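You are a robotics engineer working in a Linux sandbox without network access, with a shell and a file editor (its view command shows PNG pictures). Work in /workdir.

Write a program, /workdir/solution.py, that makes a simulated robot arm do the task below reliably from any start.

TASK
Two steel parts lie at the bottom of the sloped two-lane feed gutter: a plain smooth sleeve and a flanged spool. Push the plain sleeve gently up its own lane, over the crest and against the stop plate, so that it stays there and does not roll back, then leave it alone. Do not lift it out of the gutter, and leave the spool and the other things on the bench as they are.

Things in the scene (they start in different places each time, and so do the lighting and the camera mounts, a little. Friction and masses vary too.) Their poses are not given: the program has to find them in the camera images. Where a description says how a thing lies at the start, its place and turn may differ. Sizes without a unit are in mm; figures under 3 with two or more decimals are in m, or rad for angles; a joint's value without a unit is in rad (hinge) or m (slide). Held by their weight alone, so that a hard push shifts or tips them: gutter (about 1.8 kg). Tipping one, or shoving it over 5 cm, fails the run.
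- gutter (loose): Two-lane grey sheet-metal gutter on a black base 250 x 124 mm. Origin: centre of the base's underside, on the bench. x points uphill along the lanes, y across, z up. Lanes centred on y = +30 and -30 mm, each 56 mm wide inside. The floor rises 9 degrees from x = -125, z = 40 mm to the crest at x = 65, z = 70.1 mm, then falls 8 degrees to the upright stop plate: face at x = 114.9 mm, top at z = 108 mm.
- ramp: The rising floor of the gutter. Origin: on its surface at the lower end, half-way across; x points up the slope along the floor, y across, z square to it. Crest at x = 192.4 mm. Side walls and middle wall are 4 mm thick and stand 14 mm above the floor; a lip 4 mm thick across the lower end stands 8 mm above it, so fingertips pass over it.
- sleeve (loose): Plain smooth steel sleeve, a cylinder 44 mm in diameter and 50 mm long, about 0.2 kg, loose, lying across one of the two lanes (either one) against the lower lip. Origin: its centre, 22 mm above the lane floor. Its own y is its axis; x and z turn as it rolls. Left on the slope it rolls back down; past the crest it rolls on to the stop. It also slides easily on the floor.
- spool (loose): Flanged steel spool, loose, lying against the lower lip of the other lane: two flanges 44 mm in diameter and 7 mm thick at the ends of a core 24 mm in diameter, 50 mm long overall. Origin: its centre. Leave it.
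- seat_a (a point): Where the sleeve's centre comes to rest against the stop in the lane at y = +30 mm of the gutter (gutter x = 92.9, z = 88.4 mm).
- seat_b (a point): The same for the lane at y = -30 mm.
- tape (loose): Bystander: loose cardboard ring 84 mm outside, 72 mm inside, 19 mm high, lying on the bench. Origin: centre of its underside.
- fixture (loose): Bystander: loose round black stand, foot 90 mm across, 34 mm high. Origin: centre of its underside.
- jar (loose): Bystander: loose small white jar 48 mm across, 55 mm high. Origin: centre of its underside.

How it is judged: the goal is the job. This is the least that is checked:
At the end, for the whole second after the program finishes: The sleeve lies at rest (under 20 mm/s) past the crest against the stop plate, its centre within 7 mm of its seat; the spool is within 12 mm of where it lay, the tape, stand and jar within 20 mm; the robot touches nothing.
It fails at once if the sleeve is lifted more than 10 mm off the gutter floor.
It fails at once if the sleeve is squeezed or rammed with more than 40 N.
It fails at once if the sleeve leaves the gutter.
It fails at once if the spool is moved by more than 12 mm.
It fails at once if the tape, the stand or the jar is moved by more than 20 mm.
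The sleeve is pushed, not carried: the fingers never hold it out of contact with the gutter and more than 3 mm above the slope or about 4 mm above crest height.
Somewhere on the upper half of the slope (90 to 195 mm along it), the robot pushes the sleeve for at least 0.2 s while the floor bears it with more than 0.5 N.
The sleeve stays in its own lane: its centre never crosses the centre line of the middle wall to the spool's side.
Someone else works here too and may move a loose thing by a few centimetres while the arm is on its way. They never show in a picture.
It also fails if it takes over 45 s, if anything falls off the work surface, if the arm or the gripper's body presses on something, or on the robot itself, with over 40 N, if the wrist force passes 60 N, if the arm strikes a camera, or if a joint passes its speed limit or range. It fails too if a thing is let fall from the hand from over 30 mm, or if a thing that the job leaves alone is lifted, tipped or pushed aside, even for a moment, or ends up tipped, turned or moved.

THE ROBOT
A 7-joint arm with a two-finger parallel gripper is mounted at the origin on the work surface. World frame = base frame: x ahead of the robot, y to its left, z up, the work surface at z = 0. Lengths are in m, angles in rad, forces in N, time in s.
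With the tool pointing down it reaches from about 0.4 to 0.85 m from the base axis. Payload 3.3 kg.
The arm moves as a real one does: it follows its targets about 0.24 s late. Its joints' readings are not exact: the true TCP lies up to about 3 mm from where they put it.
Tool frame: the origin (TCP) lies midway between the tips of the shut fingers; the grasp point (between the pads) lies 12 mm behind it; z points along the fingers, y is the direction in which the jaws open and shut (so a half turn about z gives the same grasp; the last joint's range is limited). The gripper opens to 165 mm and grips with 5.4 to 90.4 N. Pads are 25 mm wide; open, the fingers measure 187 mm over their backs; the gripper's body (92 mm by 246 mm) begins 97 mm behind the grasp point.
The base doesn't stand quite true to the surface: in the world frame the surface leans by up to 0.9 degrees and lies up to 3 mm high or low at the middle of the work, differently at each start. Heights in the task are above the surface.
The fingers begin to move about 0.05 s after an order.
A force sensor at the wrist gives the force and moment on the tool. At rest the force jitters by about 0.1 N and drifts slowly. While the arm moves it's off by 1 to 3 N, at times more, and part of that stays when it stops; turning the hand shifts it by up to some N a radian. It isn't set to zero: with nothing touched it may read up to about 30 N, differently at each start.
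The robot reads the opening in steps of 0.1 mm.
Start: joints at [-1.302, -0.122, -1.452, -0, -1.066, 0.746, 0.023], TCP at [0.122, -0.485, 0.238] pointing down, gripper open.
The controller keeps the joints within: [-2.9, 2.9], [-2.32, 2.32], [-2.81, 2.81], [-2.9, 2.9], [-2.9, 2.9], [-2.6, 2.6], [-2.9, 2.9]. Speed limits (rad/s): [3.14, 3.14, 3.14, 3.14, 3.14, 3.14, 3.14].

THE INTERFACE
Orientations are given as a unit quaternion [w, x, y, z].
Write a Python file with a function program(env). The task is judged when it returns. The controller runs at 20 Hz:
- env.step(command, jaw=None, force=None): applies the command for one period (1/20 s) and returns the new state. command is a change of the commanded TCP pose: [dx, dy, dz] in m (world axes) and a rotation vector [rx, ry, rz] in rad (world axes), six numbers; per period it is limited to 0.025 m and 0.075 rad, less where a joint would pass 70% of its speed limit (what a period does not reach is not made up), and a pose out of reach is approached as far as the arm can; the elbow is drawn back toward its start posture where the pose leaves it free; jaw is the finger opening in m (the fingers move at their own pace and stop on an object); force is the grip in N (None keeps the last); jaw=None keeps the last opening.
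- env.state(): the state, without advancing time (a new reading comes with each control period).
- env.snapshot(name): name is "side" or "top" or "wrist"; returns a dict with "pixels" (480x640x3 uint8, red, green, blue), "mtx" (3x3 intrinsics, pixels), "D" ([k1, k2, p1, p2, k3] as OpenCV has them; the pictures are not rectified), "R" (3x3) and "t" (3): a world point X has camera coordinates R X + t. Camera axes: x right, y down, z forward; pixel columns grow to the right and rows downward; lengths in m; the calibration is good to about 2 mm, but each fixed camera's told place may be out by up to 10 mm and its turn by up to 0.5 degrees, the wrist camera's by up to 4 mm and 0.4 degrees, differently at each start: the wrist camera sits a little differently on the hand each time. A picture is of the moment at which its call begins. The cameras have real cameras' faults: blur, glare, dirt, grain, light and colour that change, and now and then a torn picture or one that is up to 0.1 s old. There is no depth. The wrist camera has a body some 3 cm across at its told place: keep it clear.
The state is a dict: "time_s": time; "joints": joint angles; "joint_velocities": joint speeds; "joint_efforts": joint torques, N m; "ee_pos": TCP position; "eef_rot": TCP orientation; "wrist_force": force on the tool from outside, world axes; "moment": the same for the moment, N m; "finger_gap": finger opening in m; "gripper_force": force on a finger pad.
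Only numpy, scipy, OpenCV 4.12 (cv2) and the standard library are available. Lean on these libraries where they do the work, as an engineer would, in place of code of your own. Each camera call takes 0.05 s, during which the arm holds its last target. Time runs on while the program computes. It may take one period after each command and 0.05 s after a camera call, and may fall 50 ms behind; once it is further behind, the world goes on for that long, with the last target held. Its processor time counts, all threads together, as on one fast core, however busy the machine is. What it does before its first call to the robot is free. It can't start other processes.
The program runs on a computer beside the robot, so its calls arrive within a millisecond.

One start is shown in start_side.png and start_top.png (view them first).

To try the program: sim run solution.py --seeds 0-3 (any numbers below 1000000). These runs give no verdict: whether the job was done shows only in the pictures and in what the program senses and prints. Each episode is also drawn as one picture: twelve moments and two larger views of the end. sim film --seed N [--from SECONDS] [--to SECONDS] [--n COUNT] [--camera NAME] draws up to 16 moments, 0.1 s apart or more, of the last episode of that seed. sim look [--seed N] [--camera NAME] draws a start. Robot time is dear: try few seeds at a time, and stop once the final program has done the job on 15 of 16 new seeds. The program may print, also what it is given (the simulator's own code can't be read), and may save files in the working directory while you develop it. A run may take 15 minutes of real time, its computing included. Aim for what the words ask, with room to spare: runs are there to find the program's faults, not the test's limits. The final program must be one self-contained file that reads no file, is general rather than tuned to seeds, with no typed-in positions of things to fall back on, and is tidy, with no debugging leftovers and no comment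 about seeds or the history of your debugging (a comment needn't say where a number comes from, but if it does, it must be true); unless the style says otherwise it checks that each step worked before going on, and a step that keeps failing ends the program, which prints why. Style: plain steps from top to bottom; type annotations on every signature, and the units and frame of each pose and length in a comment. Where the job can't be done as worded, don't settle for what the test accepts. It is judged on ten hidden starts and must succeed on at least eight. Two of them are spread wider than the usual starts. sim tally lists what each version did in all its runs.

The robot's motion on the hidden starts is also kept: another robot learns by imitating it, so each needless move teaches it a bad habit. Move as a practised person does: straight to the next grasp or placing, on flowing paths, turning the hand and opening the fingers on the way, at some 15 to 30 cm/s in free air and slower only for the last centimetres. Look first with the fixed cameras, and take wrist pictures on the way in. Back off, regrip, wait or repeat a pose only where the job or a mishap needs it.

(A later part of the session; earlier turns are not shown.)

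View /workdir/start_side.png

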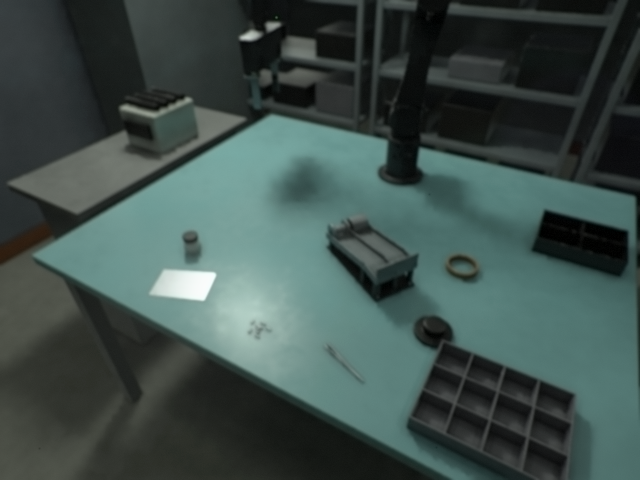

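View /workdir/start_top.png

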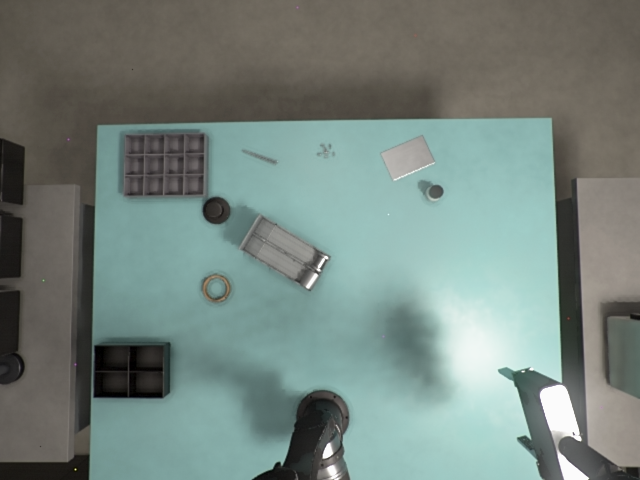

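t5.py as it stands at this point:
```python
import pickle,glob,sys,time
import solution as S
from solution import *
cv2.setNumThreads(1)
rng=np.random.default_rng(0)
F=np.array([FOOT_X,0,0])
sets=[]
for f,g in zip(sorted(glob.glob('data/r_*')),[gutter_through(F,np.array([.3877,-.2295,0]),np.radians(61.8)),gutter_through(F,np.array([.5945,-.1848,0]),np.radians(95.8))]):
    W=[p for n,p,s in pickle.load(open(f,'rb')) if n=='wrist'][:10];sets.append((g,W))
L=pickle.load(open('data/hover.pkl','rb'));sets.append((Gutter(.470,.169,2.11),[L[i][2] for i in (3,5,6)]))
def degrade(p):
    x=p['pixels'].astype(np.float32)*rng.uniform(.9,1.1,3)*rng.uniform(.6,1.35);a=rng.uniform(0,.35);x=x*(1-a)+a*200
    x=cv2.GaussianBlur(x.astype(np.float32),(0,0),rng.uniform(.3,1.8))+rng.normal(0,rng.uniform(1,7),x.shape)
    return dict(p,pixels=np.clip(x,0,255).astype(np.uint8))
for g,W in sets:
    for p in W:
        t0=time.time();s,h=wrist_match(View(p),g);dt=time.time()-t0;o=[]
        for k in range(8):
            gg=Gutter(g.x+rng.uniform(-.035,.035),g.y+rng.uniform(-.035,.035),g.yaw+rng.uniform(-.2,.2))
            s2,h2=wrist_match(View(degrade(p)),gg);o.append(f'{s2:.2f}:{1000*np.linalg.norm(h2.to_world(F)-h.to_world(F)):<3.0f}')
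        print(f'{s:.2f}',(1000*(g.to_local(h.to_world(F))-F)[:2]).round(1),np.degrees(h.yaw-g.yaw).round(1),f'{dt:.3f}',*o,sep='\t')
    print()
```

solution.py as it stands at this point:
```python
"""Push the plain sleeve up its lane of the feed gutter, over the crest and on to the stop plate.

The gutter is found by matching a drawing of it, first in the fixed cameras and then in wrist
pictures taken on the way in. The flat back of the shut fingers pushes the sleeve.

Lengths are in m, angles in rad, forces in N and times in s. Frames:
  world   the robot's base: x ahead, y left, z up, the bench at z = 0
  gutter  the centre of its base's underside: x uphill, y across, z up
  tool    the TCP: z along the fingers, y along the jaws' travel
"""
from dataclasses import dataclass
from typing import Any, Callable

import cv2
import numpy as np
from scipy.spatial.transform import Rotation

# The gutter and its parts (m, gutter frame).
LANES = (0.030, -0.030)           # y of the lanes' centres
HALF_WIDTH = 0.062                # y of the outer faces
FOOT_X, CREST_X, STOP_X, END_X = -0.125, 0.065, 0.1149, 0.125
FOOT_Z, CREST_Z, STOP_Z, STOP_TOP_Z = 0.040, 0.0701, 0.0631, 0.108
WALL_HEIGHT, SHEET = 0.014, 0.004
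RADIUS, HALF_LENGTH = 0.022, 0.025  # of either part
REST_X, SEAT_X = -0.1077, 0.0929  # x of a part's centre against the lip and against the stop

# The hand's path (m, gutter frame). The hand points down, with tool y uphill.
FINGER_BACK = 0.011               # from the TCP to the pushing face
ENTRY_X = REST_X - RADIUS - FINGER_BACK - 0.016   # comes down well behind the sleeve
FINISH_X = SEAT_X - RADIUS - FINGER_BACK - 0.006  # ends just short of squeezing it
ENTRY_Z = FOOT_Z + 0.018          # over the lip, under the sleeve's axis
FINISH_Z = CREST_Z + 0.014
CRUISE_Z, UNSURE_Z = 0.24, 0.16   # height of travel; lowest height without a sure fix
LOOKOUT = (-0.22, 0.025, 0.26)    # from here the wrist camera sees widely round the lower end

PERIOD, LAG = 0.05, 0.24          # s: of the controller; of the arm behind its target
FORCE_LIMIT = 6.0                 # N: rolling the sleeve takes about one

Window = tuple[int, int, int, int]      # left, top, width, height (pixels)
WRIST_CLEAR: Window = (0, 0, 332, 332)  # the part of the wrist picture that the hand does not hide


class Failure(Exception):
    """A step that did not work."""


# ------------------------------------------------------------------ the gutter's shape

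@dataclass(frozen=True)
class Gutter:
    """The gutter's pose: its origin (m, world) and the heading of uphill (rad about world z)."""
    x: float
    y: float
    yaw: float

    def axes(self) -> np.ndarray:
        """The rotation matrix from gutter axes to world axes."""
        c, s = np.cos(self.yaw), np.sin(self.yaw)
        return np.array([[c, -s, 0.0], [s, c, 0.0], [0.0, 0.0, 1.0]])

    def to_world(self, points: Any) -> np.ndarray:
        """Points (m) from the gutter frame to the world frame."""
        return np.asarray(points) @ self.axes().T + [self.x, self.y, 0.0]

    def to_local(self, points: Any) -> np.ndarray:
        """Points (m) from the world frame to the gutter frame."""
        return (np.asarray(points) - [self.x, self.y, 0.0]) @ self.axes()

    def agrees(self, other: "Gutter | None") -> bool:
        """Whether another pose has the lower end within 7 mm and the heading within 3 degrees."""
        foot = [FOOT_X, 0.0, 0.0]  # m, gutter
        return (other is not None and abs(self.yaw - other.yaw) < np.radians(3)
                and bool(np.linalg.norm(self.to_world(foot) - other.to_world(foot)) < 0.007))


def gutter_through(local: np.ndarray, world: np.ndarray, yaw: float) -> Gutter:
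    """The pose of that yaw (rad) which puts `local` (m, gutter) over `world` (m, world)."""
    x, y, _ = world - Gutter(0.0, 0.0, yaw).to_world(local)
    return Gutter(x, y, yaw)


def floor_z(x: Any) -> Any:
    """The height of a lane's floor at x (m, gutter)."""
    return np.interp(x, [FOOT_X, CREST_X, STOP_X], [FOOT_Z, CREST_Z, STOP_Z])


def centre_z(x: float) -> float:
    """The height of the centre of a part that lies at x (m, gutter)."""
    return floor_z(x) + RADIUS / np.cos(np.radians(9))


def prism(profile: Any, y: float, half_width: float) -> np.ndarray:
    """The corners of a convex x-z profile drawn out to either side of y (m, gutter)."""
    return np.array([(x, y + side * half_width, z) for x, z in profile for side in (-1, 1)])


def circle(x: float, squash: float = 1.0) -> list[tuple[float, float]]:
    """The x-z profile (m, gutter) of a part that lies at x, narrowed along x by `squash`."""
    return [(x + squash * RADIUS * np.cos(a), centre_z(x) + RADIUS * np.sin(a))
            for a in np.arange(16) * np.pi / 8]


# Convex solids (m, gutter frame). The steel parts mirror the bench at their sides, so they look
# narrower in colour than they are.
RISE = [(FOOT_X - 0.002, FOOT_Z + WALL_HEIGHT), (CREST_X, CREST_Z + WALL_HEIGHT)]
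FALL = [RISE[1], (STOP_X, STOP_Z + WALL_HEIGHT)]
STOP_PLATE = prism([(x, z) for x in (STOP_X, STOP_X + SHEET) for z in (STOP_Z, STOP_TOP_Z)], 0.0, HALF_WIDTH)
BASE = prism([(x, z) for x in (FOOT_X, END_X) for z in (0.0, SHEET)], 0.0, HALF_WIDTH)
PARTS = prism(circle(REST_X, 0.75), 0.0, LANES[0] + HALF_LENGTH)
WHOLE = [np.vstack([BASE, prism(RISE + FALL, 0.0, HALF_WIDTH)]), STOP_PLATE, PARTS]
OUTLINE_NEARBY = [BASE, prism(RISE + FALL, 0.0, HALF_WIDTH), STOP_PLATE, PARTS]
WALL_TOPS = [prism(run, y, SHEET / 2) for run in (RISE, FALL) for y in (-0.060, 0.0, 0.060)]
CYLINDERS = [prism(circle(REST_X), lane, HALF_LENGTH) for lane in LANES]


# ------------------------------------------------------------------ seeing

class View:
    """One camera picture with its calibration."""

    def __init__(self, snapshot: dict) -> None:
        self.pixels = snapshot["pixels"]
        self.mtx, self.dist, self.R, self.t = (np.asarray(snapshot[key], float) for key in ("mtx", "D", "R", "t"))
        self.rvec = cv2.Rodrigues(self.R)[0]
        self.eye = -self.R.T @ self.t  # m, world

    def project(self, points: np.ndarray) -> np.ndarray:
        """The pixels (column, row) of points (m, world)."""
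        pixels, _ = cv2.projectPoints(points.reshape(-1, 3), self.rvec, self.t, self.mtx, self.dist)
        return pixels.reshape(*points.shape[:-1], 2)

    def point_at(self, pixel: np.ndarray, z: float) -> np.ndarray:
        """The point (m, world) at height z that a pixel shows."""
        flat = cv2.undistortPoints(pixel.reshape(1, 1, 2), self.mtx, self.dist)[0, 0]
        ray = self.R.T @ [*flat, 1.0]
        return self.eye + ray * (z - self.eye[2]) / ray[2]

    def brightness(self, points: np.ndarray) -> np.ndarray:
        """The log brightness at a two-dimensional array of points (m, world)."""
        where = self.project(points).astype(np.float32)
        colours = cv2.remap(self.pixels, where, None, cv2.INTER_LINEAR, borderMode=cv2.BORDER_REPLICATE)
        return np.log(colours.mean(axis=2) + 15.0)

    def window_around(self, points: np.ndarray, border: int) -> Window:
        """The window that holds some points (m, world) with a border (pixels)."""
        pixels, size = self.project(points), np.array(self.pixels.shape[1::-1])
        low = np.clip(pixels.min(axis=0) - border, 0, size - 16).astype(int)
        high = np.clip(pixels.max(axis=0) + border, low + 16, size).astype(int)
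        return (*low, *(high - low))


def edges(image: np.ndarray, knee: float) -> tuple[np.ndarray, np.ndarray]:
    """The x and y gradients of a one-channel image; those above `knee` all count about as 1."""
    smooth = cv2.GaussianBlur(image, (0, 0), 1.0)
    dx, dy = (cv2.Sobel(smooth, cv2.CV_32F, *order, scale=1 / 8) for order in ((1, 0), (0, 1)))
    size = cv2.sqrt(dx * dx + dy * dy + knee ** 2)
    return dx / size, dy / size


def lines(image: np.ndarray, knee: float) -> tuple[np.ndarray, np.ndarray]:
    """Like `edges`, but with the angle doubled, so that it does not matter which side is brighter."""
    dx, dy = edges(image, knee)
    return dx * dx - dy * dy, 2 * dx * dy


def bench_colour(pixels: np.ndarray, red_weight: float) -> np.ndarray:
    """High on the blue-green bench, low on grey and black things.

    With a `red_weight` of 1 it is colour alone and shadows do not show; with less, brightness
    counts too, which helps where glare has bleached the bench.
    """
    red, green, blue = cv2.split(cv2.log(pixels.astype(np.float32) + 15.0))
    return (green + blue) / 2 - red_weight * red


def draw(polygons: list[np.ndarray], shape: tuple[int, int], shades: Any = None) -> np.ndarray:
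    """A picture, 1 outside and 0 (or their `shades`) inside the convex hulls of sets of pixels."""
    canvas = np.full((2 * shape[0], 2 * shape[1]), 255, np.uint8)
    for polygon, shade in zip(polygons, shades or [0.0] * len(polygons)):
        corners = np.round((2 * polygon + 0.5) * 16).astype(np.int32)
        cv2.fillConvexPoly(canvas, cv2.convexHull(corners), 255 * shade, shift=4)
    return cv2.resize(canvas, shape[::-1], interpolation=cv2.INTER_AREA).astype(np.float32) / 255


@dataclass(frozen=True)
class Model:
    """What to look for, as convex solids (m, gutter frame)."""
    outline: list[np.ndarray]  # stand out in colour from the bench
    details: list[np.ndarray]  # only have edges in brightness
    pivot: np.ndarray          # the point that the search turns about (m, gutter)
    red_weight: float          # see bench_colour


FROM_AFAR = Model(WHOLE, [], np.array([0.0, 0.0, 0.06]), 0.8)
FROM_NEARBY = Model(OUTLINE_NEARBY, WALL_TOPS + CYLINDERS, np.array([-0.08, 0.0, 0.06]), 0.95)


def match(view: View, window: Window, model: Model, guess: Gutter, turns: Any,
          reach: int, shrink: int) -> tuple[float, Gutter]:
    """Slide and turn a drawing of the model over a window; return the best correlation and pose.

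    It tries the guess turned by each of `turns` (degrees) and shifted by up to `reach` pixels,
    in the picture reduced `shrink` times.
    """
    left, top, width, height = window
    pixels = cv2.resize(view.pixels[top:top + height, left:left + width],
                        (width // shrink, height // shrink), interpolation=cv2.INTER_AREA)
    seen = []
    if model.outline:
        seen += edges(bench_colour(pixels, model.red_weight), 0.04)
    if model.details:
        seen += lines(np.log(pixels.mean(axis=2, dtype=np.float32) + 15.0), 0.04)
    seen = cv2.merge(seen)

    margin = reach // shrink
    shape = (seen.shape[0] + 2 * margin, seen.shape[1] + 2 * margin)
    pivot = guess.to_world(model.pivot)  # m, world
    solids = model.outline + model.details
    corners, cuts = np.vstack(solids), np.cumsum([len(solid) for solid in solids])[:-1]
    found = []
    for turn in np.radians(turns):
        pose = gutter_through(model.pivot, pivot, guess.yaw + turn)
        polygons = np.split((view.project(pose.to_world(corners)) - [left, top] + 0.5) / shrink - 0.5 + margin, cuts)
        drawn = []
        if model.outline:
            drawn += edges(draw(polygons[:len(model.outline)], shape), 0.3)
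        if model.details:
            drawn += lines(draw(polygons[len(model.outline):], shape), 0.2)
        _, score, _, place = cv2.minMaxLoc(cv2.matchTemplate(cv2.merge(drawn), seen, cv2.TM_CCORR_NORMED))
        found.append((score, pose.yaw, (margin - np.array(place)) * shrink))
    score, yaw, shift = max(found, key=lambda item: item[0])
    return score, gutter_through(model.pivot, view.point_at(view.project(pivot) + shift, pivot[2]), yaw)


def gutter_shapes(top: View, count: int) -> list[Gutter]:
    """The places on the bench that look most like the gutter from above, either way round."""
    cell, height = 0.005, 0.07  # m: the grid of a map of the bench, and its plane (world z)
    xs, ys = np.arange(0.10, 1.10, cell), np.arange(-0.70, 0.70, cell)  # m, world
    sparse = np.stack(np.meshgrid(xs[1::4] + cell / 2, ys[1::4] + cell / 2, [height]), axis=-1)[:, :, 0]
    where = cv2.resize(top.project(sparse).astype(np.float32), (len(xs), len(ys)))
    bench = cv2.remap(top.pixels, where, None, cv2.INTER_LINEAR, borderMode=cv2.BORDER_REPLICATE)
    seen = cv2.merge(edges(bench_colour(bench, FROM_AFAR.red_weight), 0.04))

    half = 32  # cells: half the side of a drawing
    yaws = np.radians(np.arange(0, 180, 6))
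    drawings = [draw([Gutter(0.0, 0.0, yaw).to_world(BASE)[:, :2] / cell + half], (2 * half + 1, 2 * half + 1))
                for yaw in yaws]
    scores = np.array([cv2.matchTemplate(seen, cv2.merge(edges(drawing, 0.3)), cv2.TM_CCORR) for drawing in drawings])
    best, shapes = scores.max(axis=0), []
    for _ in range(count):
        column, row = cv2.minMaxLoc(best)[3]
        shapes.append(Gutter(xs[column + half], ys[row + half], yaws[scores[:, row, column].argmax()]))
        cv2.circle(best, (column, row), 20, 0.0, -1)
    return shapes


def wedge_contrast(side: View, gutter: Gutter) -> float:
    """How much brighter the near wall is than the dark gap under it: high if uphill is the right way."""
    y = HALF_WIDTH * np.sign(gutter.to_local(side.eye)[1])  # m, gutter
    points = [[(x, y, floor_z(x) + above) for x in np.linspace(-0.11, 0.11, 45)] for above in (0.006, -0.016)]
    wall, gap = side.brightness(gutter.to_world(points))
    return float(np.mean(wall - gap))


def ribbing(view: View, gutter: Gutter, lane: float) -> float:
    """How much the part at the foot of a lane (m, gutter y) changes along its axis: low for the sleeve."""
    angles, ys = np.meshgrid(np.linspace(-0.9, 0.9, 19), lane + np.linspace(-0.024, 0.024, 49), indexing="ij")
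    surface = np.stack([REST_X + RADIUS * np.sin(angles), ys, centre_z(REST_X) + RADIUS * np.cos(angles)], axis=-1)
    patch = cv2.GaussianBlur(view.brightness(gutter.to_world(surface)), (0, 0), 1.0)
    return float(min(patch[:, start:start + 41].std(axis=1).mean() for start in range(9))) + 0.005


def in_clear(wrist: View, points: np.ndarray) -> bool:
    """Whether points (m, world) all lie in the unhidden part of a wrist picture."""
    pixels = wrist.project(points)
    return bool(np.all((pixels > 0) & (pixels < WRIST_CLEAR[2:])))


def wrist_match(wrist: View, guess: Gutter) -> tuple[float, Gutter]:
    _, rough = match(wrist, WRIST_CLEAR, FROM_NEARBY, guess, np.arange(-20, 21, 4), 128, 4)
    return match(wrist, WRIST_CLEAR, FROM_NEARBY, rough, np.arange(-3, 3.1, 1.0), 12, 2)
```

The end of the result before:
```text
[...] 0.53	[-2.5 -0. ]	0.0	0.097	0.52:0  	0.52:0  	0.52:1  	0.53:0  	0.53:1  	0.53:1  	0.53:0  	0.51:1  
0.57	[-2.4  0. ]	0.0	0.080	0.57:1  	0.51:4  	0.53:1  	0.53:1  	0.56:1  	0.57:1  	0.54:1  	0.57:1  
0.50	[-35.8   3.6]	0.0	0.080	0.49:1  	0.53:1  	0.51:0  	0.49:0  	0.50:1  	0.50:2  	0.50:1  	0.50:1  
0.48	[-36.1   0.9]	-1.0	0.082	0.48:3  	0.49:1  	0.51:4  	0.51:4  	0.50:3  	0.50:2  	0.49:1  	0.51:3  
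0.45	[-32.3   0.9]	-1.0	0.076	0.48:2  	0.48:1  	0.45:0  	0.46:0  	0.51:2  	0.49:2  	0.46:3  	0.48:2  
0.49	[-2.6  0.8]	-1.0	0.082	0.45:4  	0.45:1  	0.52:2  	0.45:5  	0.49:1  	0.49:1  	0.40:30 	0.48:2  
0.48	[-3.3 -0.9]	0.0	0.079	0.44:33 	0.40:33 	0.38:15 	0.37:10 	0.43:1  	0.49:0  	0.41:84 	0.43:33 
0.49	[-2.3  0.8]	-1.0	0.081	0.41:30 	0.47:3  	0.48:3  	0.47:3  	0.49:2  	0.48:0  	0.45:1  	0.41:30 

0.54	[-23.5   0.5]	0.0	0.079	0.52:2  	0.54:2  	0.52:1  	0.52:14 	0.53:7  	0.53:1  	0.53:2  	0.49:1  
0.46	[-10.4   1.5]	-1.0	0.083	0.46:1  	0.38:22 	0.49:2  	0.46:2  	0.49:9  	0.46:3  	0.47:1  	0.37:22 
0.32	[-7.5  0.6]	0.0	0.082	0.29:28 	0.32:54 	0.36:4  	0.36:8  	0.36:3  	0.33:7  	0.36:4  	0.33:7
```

```bash
cd /workdir; python - <<'E'
s=open('solution.py').read()
a=s.index("        _, score, _, place = cv2.minMaxLoc(cv2.matchTemplate(cv2.merge(drawn)");b=s.index("    return score, gutter_through(model.pivot")
s=s[:a]+'''        drawn = cv2.merge(drawn)
        _, overlap, _, (column, row) = cv2.minMaxLoc(cv2.matchTemplate(drawn, seen, cv2.TM_CCORR))
        energy = cv2.norm(drawn[row:row + seen.shape[0], column:column + seen.shape[1]]) * cv2.norm(seen)
        found.append((overlap, overlap / (energy + 1e-6), pose.yaw, (margin - np.array([column, row])) * shrink))
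    _, score, yaw, shift = max(found, key=lambda item: item[0])
'''+s[b:]
open('solution.py','w').write(s)
E
python t5.py; python - <<'E'
import cProfile,pickle,glob
from solution import *
cv2.setNumThreads(1)
p=[p for n,p,s in pickle.load(open(sorted(glob.glob('data/r_*'))[0],'rb')) if n=='wrist'][4]
g=gutter_through(np.array([FOOT_X,0,0]),np.array([.3877,-.2295,0]),np.radians(61.8))
cProfile.run('for i in range(10):wrist_match(View(p),g)',sort='tottime')
E
```

```text
0.17	[-59.9 -19.4]	10.0	0.084	0.16:1  	0.18:16 	0.23:34 	0.18:1  	0.18:1  	0.16:16 	0.16:1  	0.14:17 
0.42	[-5.1  1. ]	-1.0	0.077	0.37:1  	0.36:1  	0.39:1  	0.36:1  	0.37:1  	0.40:1  	0.40:1  	0.32:3  
0.47	[-3.9  0.8]	-1.0	0.078	0.44:1  	0.42:1  	0.42:1  	0.44:1  	0.39:0  	0.45:2  	0.44:0  	0.32:26 
0.41	[-2.5  0. ]	0.0	0.079	0.39:0  	0.36:2  	0.38:1  	0.35:5  	0.38:3  	0.39:1  	0.35:1  	0.37:4  
0.42	[-7.1  0. ]	0.0	0.081	0.41:2  	0.38:2  	0.36:24 	0.42:0  	0.32:4  	0.32:3  	0.35:25 	0.41:0  
0.44	[-7.6  0.1]	0.0	0.078	0.41:20 	0.44:1  	0.39:2  	0.39:0  	0.36:25 	0.41:20 	0.42:1  	0.32:24 
0.43	[-7.   0.8]	-1.0	0.079	0.44:2  	0.46:2  	0.41:12 	0.46:2  	0.44:2  	0.43:2  	0.44:1  	0.39:2  
0.34	[-6.6 -3.2]	-2.0	0.080	0.31:1  	0.37:2  	0.33:2  	0.35:19 	0.30:1  	0.33:1  	0.38:3  	0.29:0  
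0.36	[-7.7 -1.6]	1.0	0.087	0.29:3  	0.40:24 	0.32:23 	0.34:0  	0.36:0  	0.39:23 	0.35:1  	0.35:1  
0.38	[-30.5  -5.9]	-1.0	0.086	0.34:23 	0.34:23 	0.36:22 	0.37:23 	0.32:23 	0.36:23 	0.40:3  	0.36:23 

0.38	[-51.3  -2.3]	1.0	0.083	0.36:1  	0.37:1  	0.32:1  	0.35:2  	0.37:1  	0.38:1  	0.35:5  	0.36:0  
0.45	[-2.5  0. ]	0.0	0.076	0.43:1  	0.41:7  	0.44:0  	0.43:1  	0.36:8  	0.41:0  	0.41:1  	0.45:1  
0.54	[-2.5 -0. ]	0.0	0.081	0.51:6  	0.52:0  	0.52:1  	0.53:0  	0.53:1  	0.53:1  	0.53:0  	0.51:1  
0.57	[-2.4  0. ]	0.0	0.085	0.57:1  	0.57:1  	0.53:1  	0.53:1  	0.56:1  	0.57:1  	0.54:1  	0.57:1  
0.50	[-37.    3.6]	0.0	0.088	0.47:34 	0.53:1  	0.51:1  	0.48:34 	0.50:1  	0.50:2  	0.48:33 	0.50:1  
0.48	[-36.1   0.9]	-1.0	0.086	0.48:3  	0.49:1  	0.48:24 	0.51:1  	0.50:3  	0.50:2  	0.49:1  	0.51:3  
0.45	[-32.3   0.9]	-1.0	0.083	0.48:2  	0.48:1  	0.45:0  	0.46:0  	0.50:2  	0.49:2  	0.53:11 	0.48:2  
0.50	[-3.6 -0.9]	0.0	0.085	0.45:4  	0.46:0  	0.53:0  	0.45:6  	0.49:1  	0.49:1  	0.45:1  	0.48:0  
0.48	[-3.3 -0.9]	0.0	0.084	0.44:34 	0.48:0  	0.42:5  	0.41:4  	0.43:1  	0.49:0  	0.45:1  	0.43:2  
0.49	[-2.3  0.8]	-1.0	0.079	0.44:4  	0.47:3  	0.48:3  	0.47:3  	0.49:2  	0.48:0  	0.45:1  	0.48:4  

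0.54	[-23.5   0.5]	0.0	0.083	0.52:2  	0.54:2  	0.52:1  	0.52:14 	0.53:7  	0.53:1  	0.53:2  	0.49:7  
0.48	[-1. -0.]	0.0	0.083	0.46:1  	0.38:31 	0.49:9  	0.45:0  	0.48:1  	0.44:2  	0.48:1  	0.37:32 
0.32	[-6.7  0.6]	0.0	0.077	0.29:29 	0.30:32 	0.35:27 	0.36:8  	0.36:3  	0.33:7  	0.36:4  	0.33:29 

         44543 function calls in 0.876 seconds

   Ordered by: internal time

   ncalls  tottime  percall  cumtime  percall filename:lineno(function)
      180    0.688    0.004    0.688    0.004 {matchTemplate}
      400    0.020    0.000    0.020    0.000 {GaussianBlur}
      800    0.016    0.000    0.016    0.000 {Sobel}
       20    0.015    0.001    0.872    0.044 solution.py:198(match)
      400    0.015    0.000    0.054    0.000 solution.py:152(edges)
      360    0.015    0.000    0.043    0.000 solution.py:176(draw)
      200    0.013    0.000    0.013    0.000 {projectPoints}
      400    0.007    0.000    0.011    0.000 solution.py:61(to_world)
     2160    0.007    0.000    0.007    0.000 {fillConvexPoly}
      380    0.007    0.000    0.007    0.000 {resize}
      200    0.006    0.000    0.006    0.000 {merge}
       20    0.006    0.000    0.006    0.000 {method 'reduce' of 'numpy.ufunc' objects}
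     2160    0.005    0.000    0.005    0.000 {convexHull}
      360    0.004    0.000    0.004    0.000 {norm}
      180    0.004    0.000    0.008    0.000 _shape_base_impl.py:749(array_split)
     2540    0.004    0.000    0.004    0.000 {method 'astype' of 'numpy.ndarray' objects}
      200    0.004    0.000    0.011    0.000 solution.py:76(gutter_through)
      200    0.003    0.000    0.027    0.000 solution.py:160(lines)
     2160    0.003    0.000    0.003    0.000 {method 'round' of 'numpy.ndarray' objects}
      360    0.003    0.000    0.004    0.000 numeric.py:324(full)
      400    0.003    0.000    0.003    0.000 {sqrt}
     4520    0.002    0.000    0.008    0.000 fromnumeric.py:51(_wrapfunc)
      400    0.002    0.000    0.003    0.000 solution.py:56(axes)
      580    0.002    0.000    0.002    0.000 {built-in method numpy.array}
       10    0.002    0.000    0.875    0.087 solution.py:281(wrist_match)
      180    0.002    0.000    0.002    0.000 {minMaxLoc}
     2160    0.001    0.000    0.006    0.000 fromnumeric.py:3618(round)
      400    0.001    0.000    0.001    0.000 <string>:2(__init__)
     2340    0.001    0.000    0.001    0.000 {method 'swapaxes' of 'numpy.ndarray' objects}
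       20    0.001    0.000    0.003    0.000 solution.py:166(bench_colour)
     1200    0.001    0.000    0.017    0.000 solution.py:155(<genexpr>)
      200    0.001    0.000    0.015    0.000 solution.py:127(project)
     2340    0.001    0.000    0.004    0.000 fromnumeric.py:577(swapaxes)
     4540    0.001    0.000    0.001    0.000 {built-in method builtins.getattr}
      360    0.001    0.000    0.001    0.000 {built-in method numpy.empty}
       20    0.001    0.000    0.007    0.000 _methods.py:117(_mean)
       20    0.001    0.000    0.001    0.000 {split}
       20    0.001    0.000    0.001    0.000 solution.py:132(point_at)
      420    0.001    0.000    0.001    0.000 {method 'reshape' of 'numpy.ndarray' objects}
      180    0.001    0.000    0.009    0.000 _shape_base_impl.py:810(split)
     2580    0.001    0.000    0.001    0.000 {method 'append' of 'list' objects}
       10    0.001    0.000    0.001    0.000 {Rodrigues}
       20    0.001    0.000    0.001    0.000 shape_base.py:220(vstack)
       20    0.000    0.000    0.000    0.000 {log}
       10    0.000    0.000    0.001    0.000 solution.py:121(__init__)
     1340    0.000    0.000    0.000    0.000 {built-in method builtins.len}
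       20    0.000    0.000    0.000    0.000 {undistortPoints}
       20    0.000    0.000    0.000    0.000 {built-in method builtins.max}
       20    0.000    0.000    0.000    0.000 {method 'cumsum' of 'numpy.ndarray' objects}
     2340    0.000    0.000    0.000    0.000 fromnumeric.py:573(_swapaxes_dispatcher)
        1    0.000    0.000    0.876    0.876 {built-in method builtins.exec}
     2160    0.000    0.000    0.000    0.000 fromnumeric.py:3614(_round_dispatcher)
       20    0.000    0.000    0.000    0.000 _methods.py:75(_count_reduce_items)
      440    0.000    0.000    0.000    0.000 {built-in method numpy.asarray}
       20    0.000    0.000    0.000    0.000 {built-in method numpy.arange}
        1    0.000    0.000    0.876    0.876 <string>:1(<module>)
       20    0.000    0.000    0.000    0.000 shape_base.py:80(atleast_2d)
       20    0.000    0.000    0.000    0.000 fromnumeric.py:41(_wrapit)
       20    0.000    0.000    0.007    0.000 {method 'mean' of 'numpy.ndarray' objects}
      260    0.000    0.000    0.000    0.000 {built-in method numpy.asanyarray}
       20    0.000    0.000    0.001    0.000 fromnumeric.py:2879(cumsum)
      360    0.000    0.000    0.000    0.000 multiarray.py:1106(copyto)
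       50    0.000    0.000    0.000    0.000 solution.py:123(<genexpr>)
       20    0.000    0.000    0.000    0.000 shape_base.py:208(_arrays_for_stack_dispatcher)
       60    0.000    0.000    0.000    0.000 {built-in method builtins.isinstance}
       20    0.000    0.000    0.000    0.000 shape_base.py:216(_vhstack_dispatcher)
       20    0.000    0.000    0.000    0.000 {method 'as_arrays' of 'numpy._core._multiarray_umath._array_converter' objects}
        1    0.000    0.000    0.000    0.000 {method 'disable' of '_lsprof.Profiler' objects}
      180    0.000    0.000    0.000    0.000 solution.py:233(<lambda>)
      180    0.000    0.000    0.000    0.000 _shape_base_impl.py:745(_array_split_dispatcher)
       20    0.000    0.000    0.000    0.000 {built-in method builtins.hasattr}
      180    0.000    0.000    0.000    0.000 _shape_base_impl.py:806(_split_dispatcher)
       20    0.000    0.000    0.000    0.000 {method 'wrap' of 'numpy._core._multiarray_umath._array_converter' objects}
       20    0.000    0.000    0.000    0.000 {built-in method numpy.lib.array_utils.normalize_axis_index}
       20    0.000    0.000    0.000    0.000 multiarray.py:188(concatenate)
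       20    0.000    0.000    0.000    0.000 fromnumeric.py:2875(_cumsum_dispatcher)
       20    0.000    0.000    0.000    0.000 shape_base.py:76(_atleast_2d_dispatcher)
```

```bash
cd /workdir; cat > t6.py <<'E'
import pickle,glob
from solution import *
T=[]
for f in sorted(glob.glob('data/r_*')):
    W=[p for n,p,s in pickle.load(open(f,'rb')) if n=='wrist']
    for i in (0,2,4,6,8,9):
        c=cv2.GaussianBlur(bench_colour(W[i]['pixels'],1.),(0,0),1)[:332,:332]
        print(np.percentile(c,[2,10,30,50,90]).round(2))
        T.append(cv2.resize(cv2.applyColorMap(np.clip(c*600+50,0,255).astype(np.uint8),cv2.COLORMAP_TURBO),(320,320)))
cv2.imwrite('m.png',np.vstack([np.hstack(T[i:i+6]) for i in range(0,len(T),6)]))
E
python t6.py
```

View /workdir/m.png

```text
[-0.02  0.03  0.16  0.19  0.2 ]
[-0.02  0.01  0.03  0.16  0.2 ]
[-0.01  0.01  0.02  0.14  0.2 ]
[-0.01  0.01  0.02  0.15  0.2 ]
[-0.01  0.01  0.02  0.15  0.2 ]
[-0.01  0.01  0.02  0.15  0.2 ]
[-0.04 -0.02  0.19  0.2   0.21]
[-0.04 -0.02 -0.01  0.19  0.22]
[-0.04 -0.02 -0.01  0.15  0.22]
[-0.04 -0.02 -0.01  0.19  0.22]
[-0.04 -0.02 -0.01  0.2   0.22]
[-0.04 -0.02 -0.01  0.2   0.22]
```

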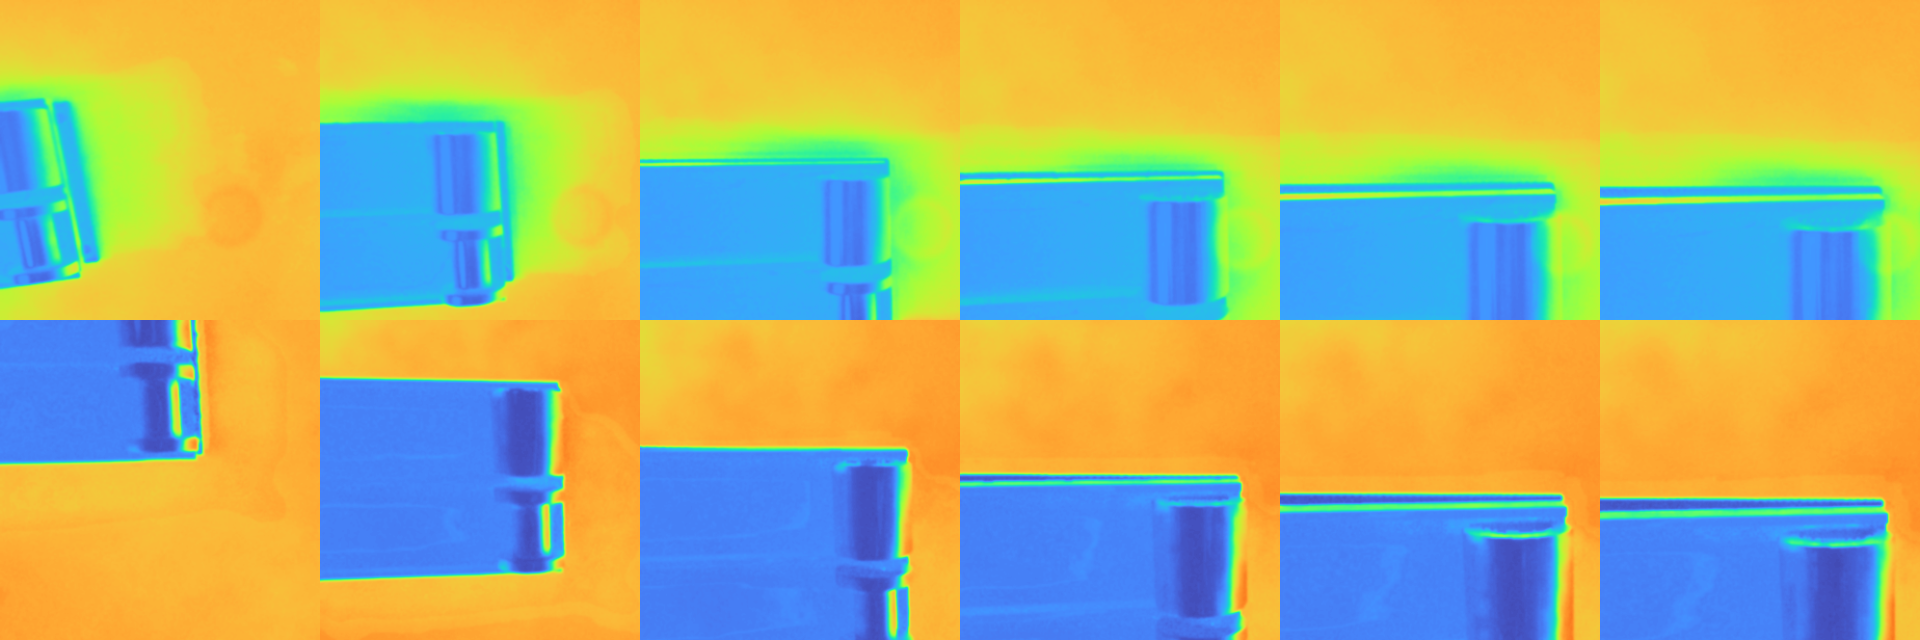

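```bash
cd /workdir; python - <<'E'
s=open('solution.py').read()
a=s.index("@dataclass(frozen=True)\nclass Model");b=s.index("def gutter_shapes")
s=s[:a]+'''import os
AREA=float(os.environ.get('AREA',.15));KNEE=float(os.environ.get('KNEE',.1));THR=float(os.environ.get('THR',.3))
def far_features(pixels: np.ndarray) -> np.ndarray:
    return cv2.merge(edges(bench_colour(pixels, 0.8), 0.04))

def near_features(pixels: np.ndarray) -> np.ndarray:
    colour = cv2.GaussianBlur(bench_colour(pixels, 1.0), (0, 0), 0.7)
    grey, bench = np.percentile(colour, [8, 85]).astype(np.float32)
    colour = (colour - grey) / max(bench - grey, 0.05)
    return cv2.merge([*edges(np.clip(colour, 0.1, 0.7), KNEE), AREA * np.tanh((colour - THR) * 8)])

@dataclass(frozen=True)
class Model:
    solids: list
    pivot: np.ndarray
    seen: Callable
    drawn: Callable

FROM_AFAR = Model(WHOLE, np.array([0.0, 0.0, 0.06]), far_features, lambda d: cv2.merge(edges(d, 0.3)))
FROM_NEARBY = Model(OUTLINE_NEARBY, np.array([-0.08, 0.0, 0.06]), near_features, lambda d: cv2.merge([*edges(d, 0.3), AREA*(2*d-1)]))

def match(view: View, window: Window, model: Model, guess: Gutter, turns: Any,
          reach: int, shrink: int) -> tuple[float, Gutter]:
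    """Slide and turn a drawing of the model over a window; return the best correlation and pose.

    It tries the guess turned by each of `turns` (degrees) and shifted by up to `reach` pixels,
    in the picture reduced `shrink` times.
    """
    left, top, width, height = window
    seen = model.seen(cv2.resize(view.pixels[top:top + height, left:left + width],
                                 (width // shrink, height // shrink), interpolation=cv2.INTER_AREA))
    rows, columns, margin = *seen.shape[:2], reach // shrink
    pivot = guess.to_world(model.pivot)  # m, world
    found = []
    for turn in np.radians(turns):
        pose = gutter_through(model.pivot, pivot, guess.yaw + turn)
        polygons = [(view.project(pose.to_world(solid)) - [left, top] + 0.5) / shrink - 0.5 + margin
                    for solid in model.solids]
        drawn = model.drawn(draw(polygons, (rows + 2 * margin, columns + 2 * margin)))
        _, overlap, _, (column, row) = cv2.minMaxLoc(cv2.matchTemplate(drawn, seen, cv2.TM_CCORR))
        energy = cv2.norm(drawn[row:row + rows, column:column + columns]) * cv2.norm(seen)
        found.append((overlap, overlap / (energy + 1e-6), pose.yaw, (margin - np.array([column, row])) * shrink))
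    _, score, yaw, shift = max(found, key=lambda item: item[0])
    return score, gutter_through(model.pivot, view.point_at(view.project(pivot) + shift, pivot[2]), yaw)


'''+s[b:]
s=s.replace("cv2.merge(edges(bench_colour(bench, FROM_AFAR.red_weight), 0.04))","far_features(bench)")
open('solution.py','w').write(s)
E
AREA=0.001 python t5.py; AREA=0.15 python t5.py
```

```text
0.63	[-2.5  0.3]	0.0	0.061	0.49:3  	0.60:1  	0.62:1  	0.60:1  	0.59:2  	0.56:1  	0.58:1  	0.55:0  
0.65	[-1.3  0.1]	0.0	0.056	0.59:1  	0.60:2  	0.65:1  	0.58:1  	0.58:1  	0.64:0  	0.63:1  	0.64:0  
0.73	[-1.3  0. ]	0.0	0.058	0.67:0  	0.63:0  	0.64:1  	0.70:1  	0.57:1  	0.61:0  	0.63:1  	0.63:1  
0.63	[15.4  3.3]	-1.0	0.058	0.58:14 	0.50:2  	0.59:15 	0.59:1  	0.52:14 	0.59:2  	0.50:0  	0.60:16 
0.56	[2.6 4.1]	1.0	0.057	0.54:0  	0.61:1  	0.51:1  	0.49:0  	0.28:21 	0.40:0  	0.52:0  	0.52:0  
0.55	[3.6 6. ]	1.0	0.056	0.47:7  	0.54:1  	0.55:0  	0.50:0  	0.52:8  	0.49:10 	0.53:9  	0.46:8  
0.55	[ 3. -0.]	0.0	0.057	0.51:6  	0.53:1  	0.51:2  	0.50:2  	0.45:2  	0.49:1  	0.49:0  	0.38:1  
0.54	[3.7 0.9]	0.0	0.060	0.41:1  	0.39:2  	0.47:1  	0.41:3  	0.38:1  	0.46:2  	0.48:1  	0.38:2  
0.52	[2.6 0.9]	0.0	0.061	0.51:0  	0.46:3  	0.36:1  	0.43:1  	0.43:1  	0.49:1  	0.45:1  	0.44:1  
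0.52	[0.8 0.8]	0.0	0.060	0.45:0  	0.40:2  	0.44:3  	0.50:0  	0.42:1  	0.48:1  	0.47:1  	0.48:1  

0.68	[-0.1 -1.2]	0.0	0.057	0.71:1  	0.70:1  	0.56:21 	0.64:1  	0.71:1  	0.68:0  	0.65:0  	0.69:2  
0.57	[ 1.2 -2. ]	1.0	0.062	0.59:1  	0.55:16 	0.65:3  	0.67:4  	0.57:14 	0.55:5  	0.57:2  	0.58:2  
0.77	[1.3 0. ]	0.0	0.056	0.78:0  	0.76:2  	0.75:1  	0.76:0  	0.76:3  	0.74:1  	0.76:0  	0.72:1  
0.79	[ 1.2 -0. ]	0.0	0.058	0.76:1  	0.77:0  	0.67:1  	0.73:1  	0.79:1  	0.73:2  	0.79:2  	0.78:1  
0.72	[1.2 1.1]	0.0	0.057	0.72:0  	0.69:1  	0.70:0  	0.70:0  	0.64:1  	0.73:2  	0.73:2  	0.71:1  
0.71	[1.1 1.8]	-1.0	0.061	0.71:0  	0.61:0  	0.73:1  	0.75:0  	0.62:2  	0.73:1  	0.56:0  	0.74:1  
0.71	[ 2.9 -0. ]	0.0	0.059	0.71:1  	0.72:2  	0.57:3  	0.71:0  	0.64:2  	0.68:2  	0.72:3  	0.67:2  
0.66	[ 2.6 -0. ]	0.0	0.060	0.63:0  	0.62:1  	0.66:0  	0.63:1  	0.65:3  	0.65:2  	0.57:1  	0.63:1  
0.64	[ 1.6 -0. ]	0.0	0.058	0.67:1  	0.67:1  	0.66:1  	0.65:1  	0.60:1  	0.64:1  	0.62:1  	0.59:2  
0.63	[ 0. -0.]	0.0	0.058	0.61:2  	0.64:1  	0.62:1  	0.61:1  	0.62:1  	0.62:1  	0.59:1  	0.65:2  

0.76	[ 1.3 -0.7]	1.0	0.059	0.72:1  	0.81:1  	0.73:1  	0.76:1  	0.72:1  	0.80:1  	0.78:1  	0.63:1  
0.60	[-1.   0.3]	1.0	0.060	0.59:1  	0.48:1  	0.58:1  	0.60:7  	0.61:0  	0.54:1  	0.59:2  	0.57:1  
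0.47	[0.  1.6]	0.0	0.060	0.46:8  	0.42:1  	0.43:1  	0.34:5  	0.42:2  	0.38:2  	0.46:1  	0.38:2  

0.80	[-2.5  0.3]	0.0	0.063	0.72:3  	0.78:1  	0.81:1  	0.79:1  	0.80:2  	0.77:1  	0.78:1  	0.75:0  
0.80	[-1.3  0.1]	0.0	0.056	0.75:1  	0.77:2  	0.80:1  	0.75:1  	0.75:1  	0.79:0  	0.79:1  	0.79:0  
0.83	[-1.3  0. ]	0.0	0.057	0.80:0  	0.76:0  	0.77:1  	0.82:1  	0.72:1  	0.73:0  	0.77:0  	0.77:1  
0.81	[15.4  3.3]	-1.0	0.059	0.79:0  	0.71:1  	0.80:1  	0.78:2  	0.74:5  	0.79:2  	0.69:0  	0.80:3  
0.81	[2.6 4.1]	1.0	0.057	0.78:0  	0.83:1  	0.76:1  	0.78:0  	0.59:6  	0.67:1  	0.79:0  	0.78:0  
0.78	[3.6 6. ]	1.0	0.057	0.75:7  	0.78:1  	0.79:0  	0.74:1  	0.77:8  	0.77:8  	0.80:1  	0.75:1  
0.76	[ 4.  -0.8]	1.0	0.058	0.75:6  	0.76:1  	0.76:1  	0.74:1  	0.71:1  	0.72:2  	0.74:0  	0.65:2  
0.74	[4.6 0.9]	0.0	0.054	0.65:1  	0.65:2  	0.71:1  	0.66:2  	0.69:6  	0.70:1  	0.72:1  	0.63:1  
0.72	[3.5 0.9]	0.0	0.056	0.72:1  	0.71:1  	0.62:1  	0.67:1  	0.69:1  	0.71:1  	0.67:1  	0.69:1  
0.71	[1.6 0.8]	0.0	0.056	0.66:0  	0.67:7  	0.67:1  	0.70:1  	0.65:1  	0.69:1  	0.68:1  	0.68:1  

0.82	[-0.1 -1.2]	0.0	0.055	0.84:0  	0.82:1  	0.76:21 	0.80:1  	0.83:1  	0.82:0  	0.80:1  	0.83:1  
0.77	[ 1.2 -2. ]	1.0	0.054	0.77:6  	0.74:16 	0.79:3  	0.81:4  	0.77:15 	0.76:5  	0.77:14 	0.76:1  
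0.84	[1.3 0. ]	0.0	0.058	0.85:2  	0.84:2  	0.83:1  	0.84:1  	0.84:3  	0.83:1  	0.84:0  	0.81:1  
0.85	[ 1.2 -0. ]	0.0	0.059	0.83:1  	0.84:1  	0.76:1  	0.81:1  	0.86:1  	0.81:3  	0.85:2  	0.85:1  
0.84	[1.2 1.1]	0.0	0.058	0.84:0  	0.82:1  	0.82:0  	0.83:0  	0.78:1  	0.84:2  	0.84:1  	0.83:1  
0.84	[2.1 1.8]	-1.0	0.057	0.84:1  	0.78:1  	0.85:2  	0.86:1  	0.77:1  	0.85:1  	0.72:1  	0.86:1  
0.84	[ 2.9 -0. ]	0.0	0.056	0.84:1  	0.84:2  	0.74:3  	0.83:0  	0.79:2  	0.83:2  	0.84:3  	0.80:1  
0.80	[ 2.6 -0. ]	0.0	0.056	0.77:0  	0.76:1  	0.80:0  	0.78:1  	0.79:2  	0.78:3  	0.74:1  	0.77:1  
0.77	[ 1.6 -0. ]	0.0	0.057	0.79:1  	0.80:1  	0.78:1  	0.77:1  	0.74:1  	0.77:1  	0.75:1  	0.73:2  
0.76	[ 0. -0.]	0.0	0.060	0.74:2  	0.77:1  	0.75:1  	0.74:1  	0.76:1  	0.75:1  	0.73:1  	0.78:2  

0.83	[ 1.3 -0.7]	1.0	0.059	0.80:1  	0.87:1  	0.82:1  	0.84:1  	0.81:1  	0.86:1  	0.85:1  	0.74:1  
0.74	[-1.   0.3]	1.0	0.057	0.73:1  	0.67:6  	0.74:1  	0.76:6  	0.75:0  	0.71:1  	0.74:1  	0.71:9  
0.65	[-0.7  1.6]	0.0	0.059	0.64:8  	0.62:1  	0.63:1  	0.58:5  	0.62:3  	0.59:1  	0.64:7  	0.58:2
```

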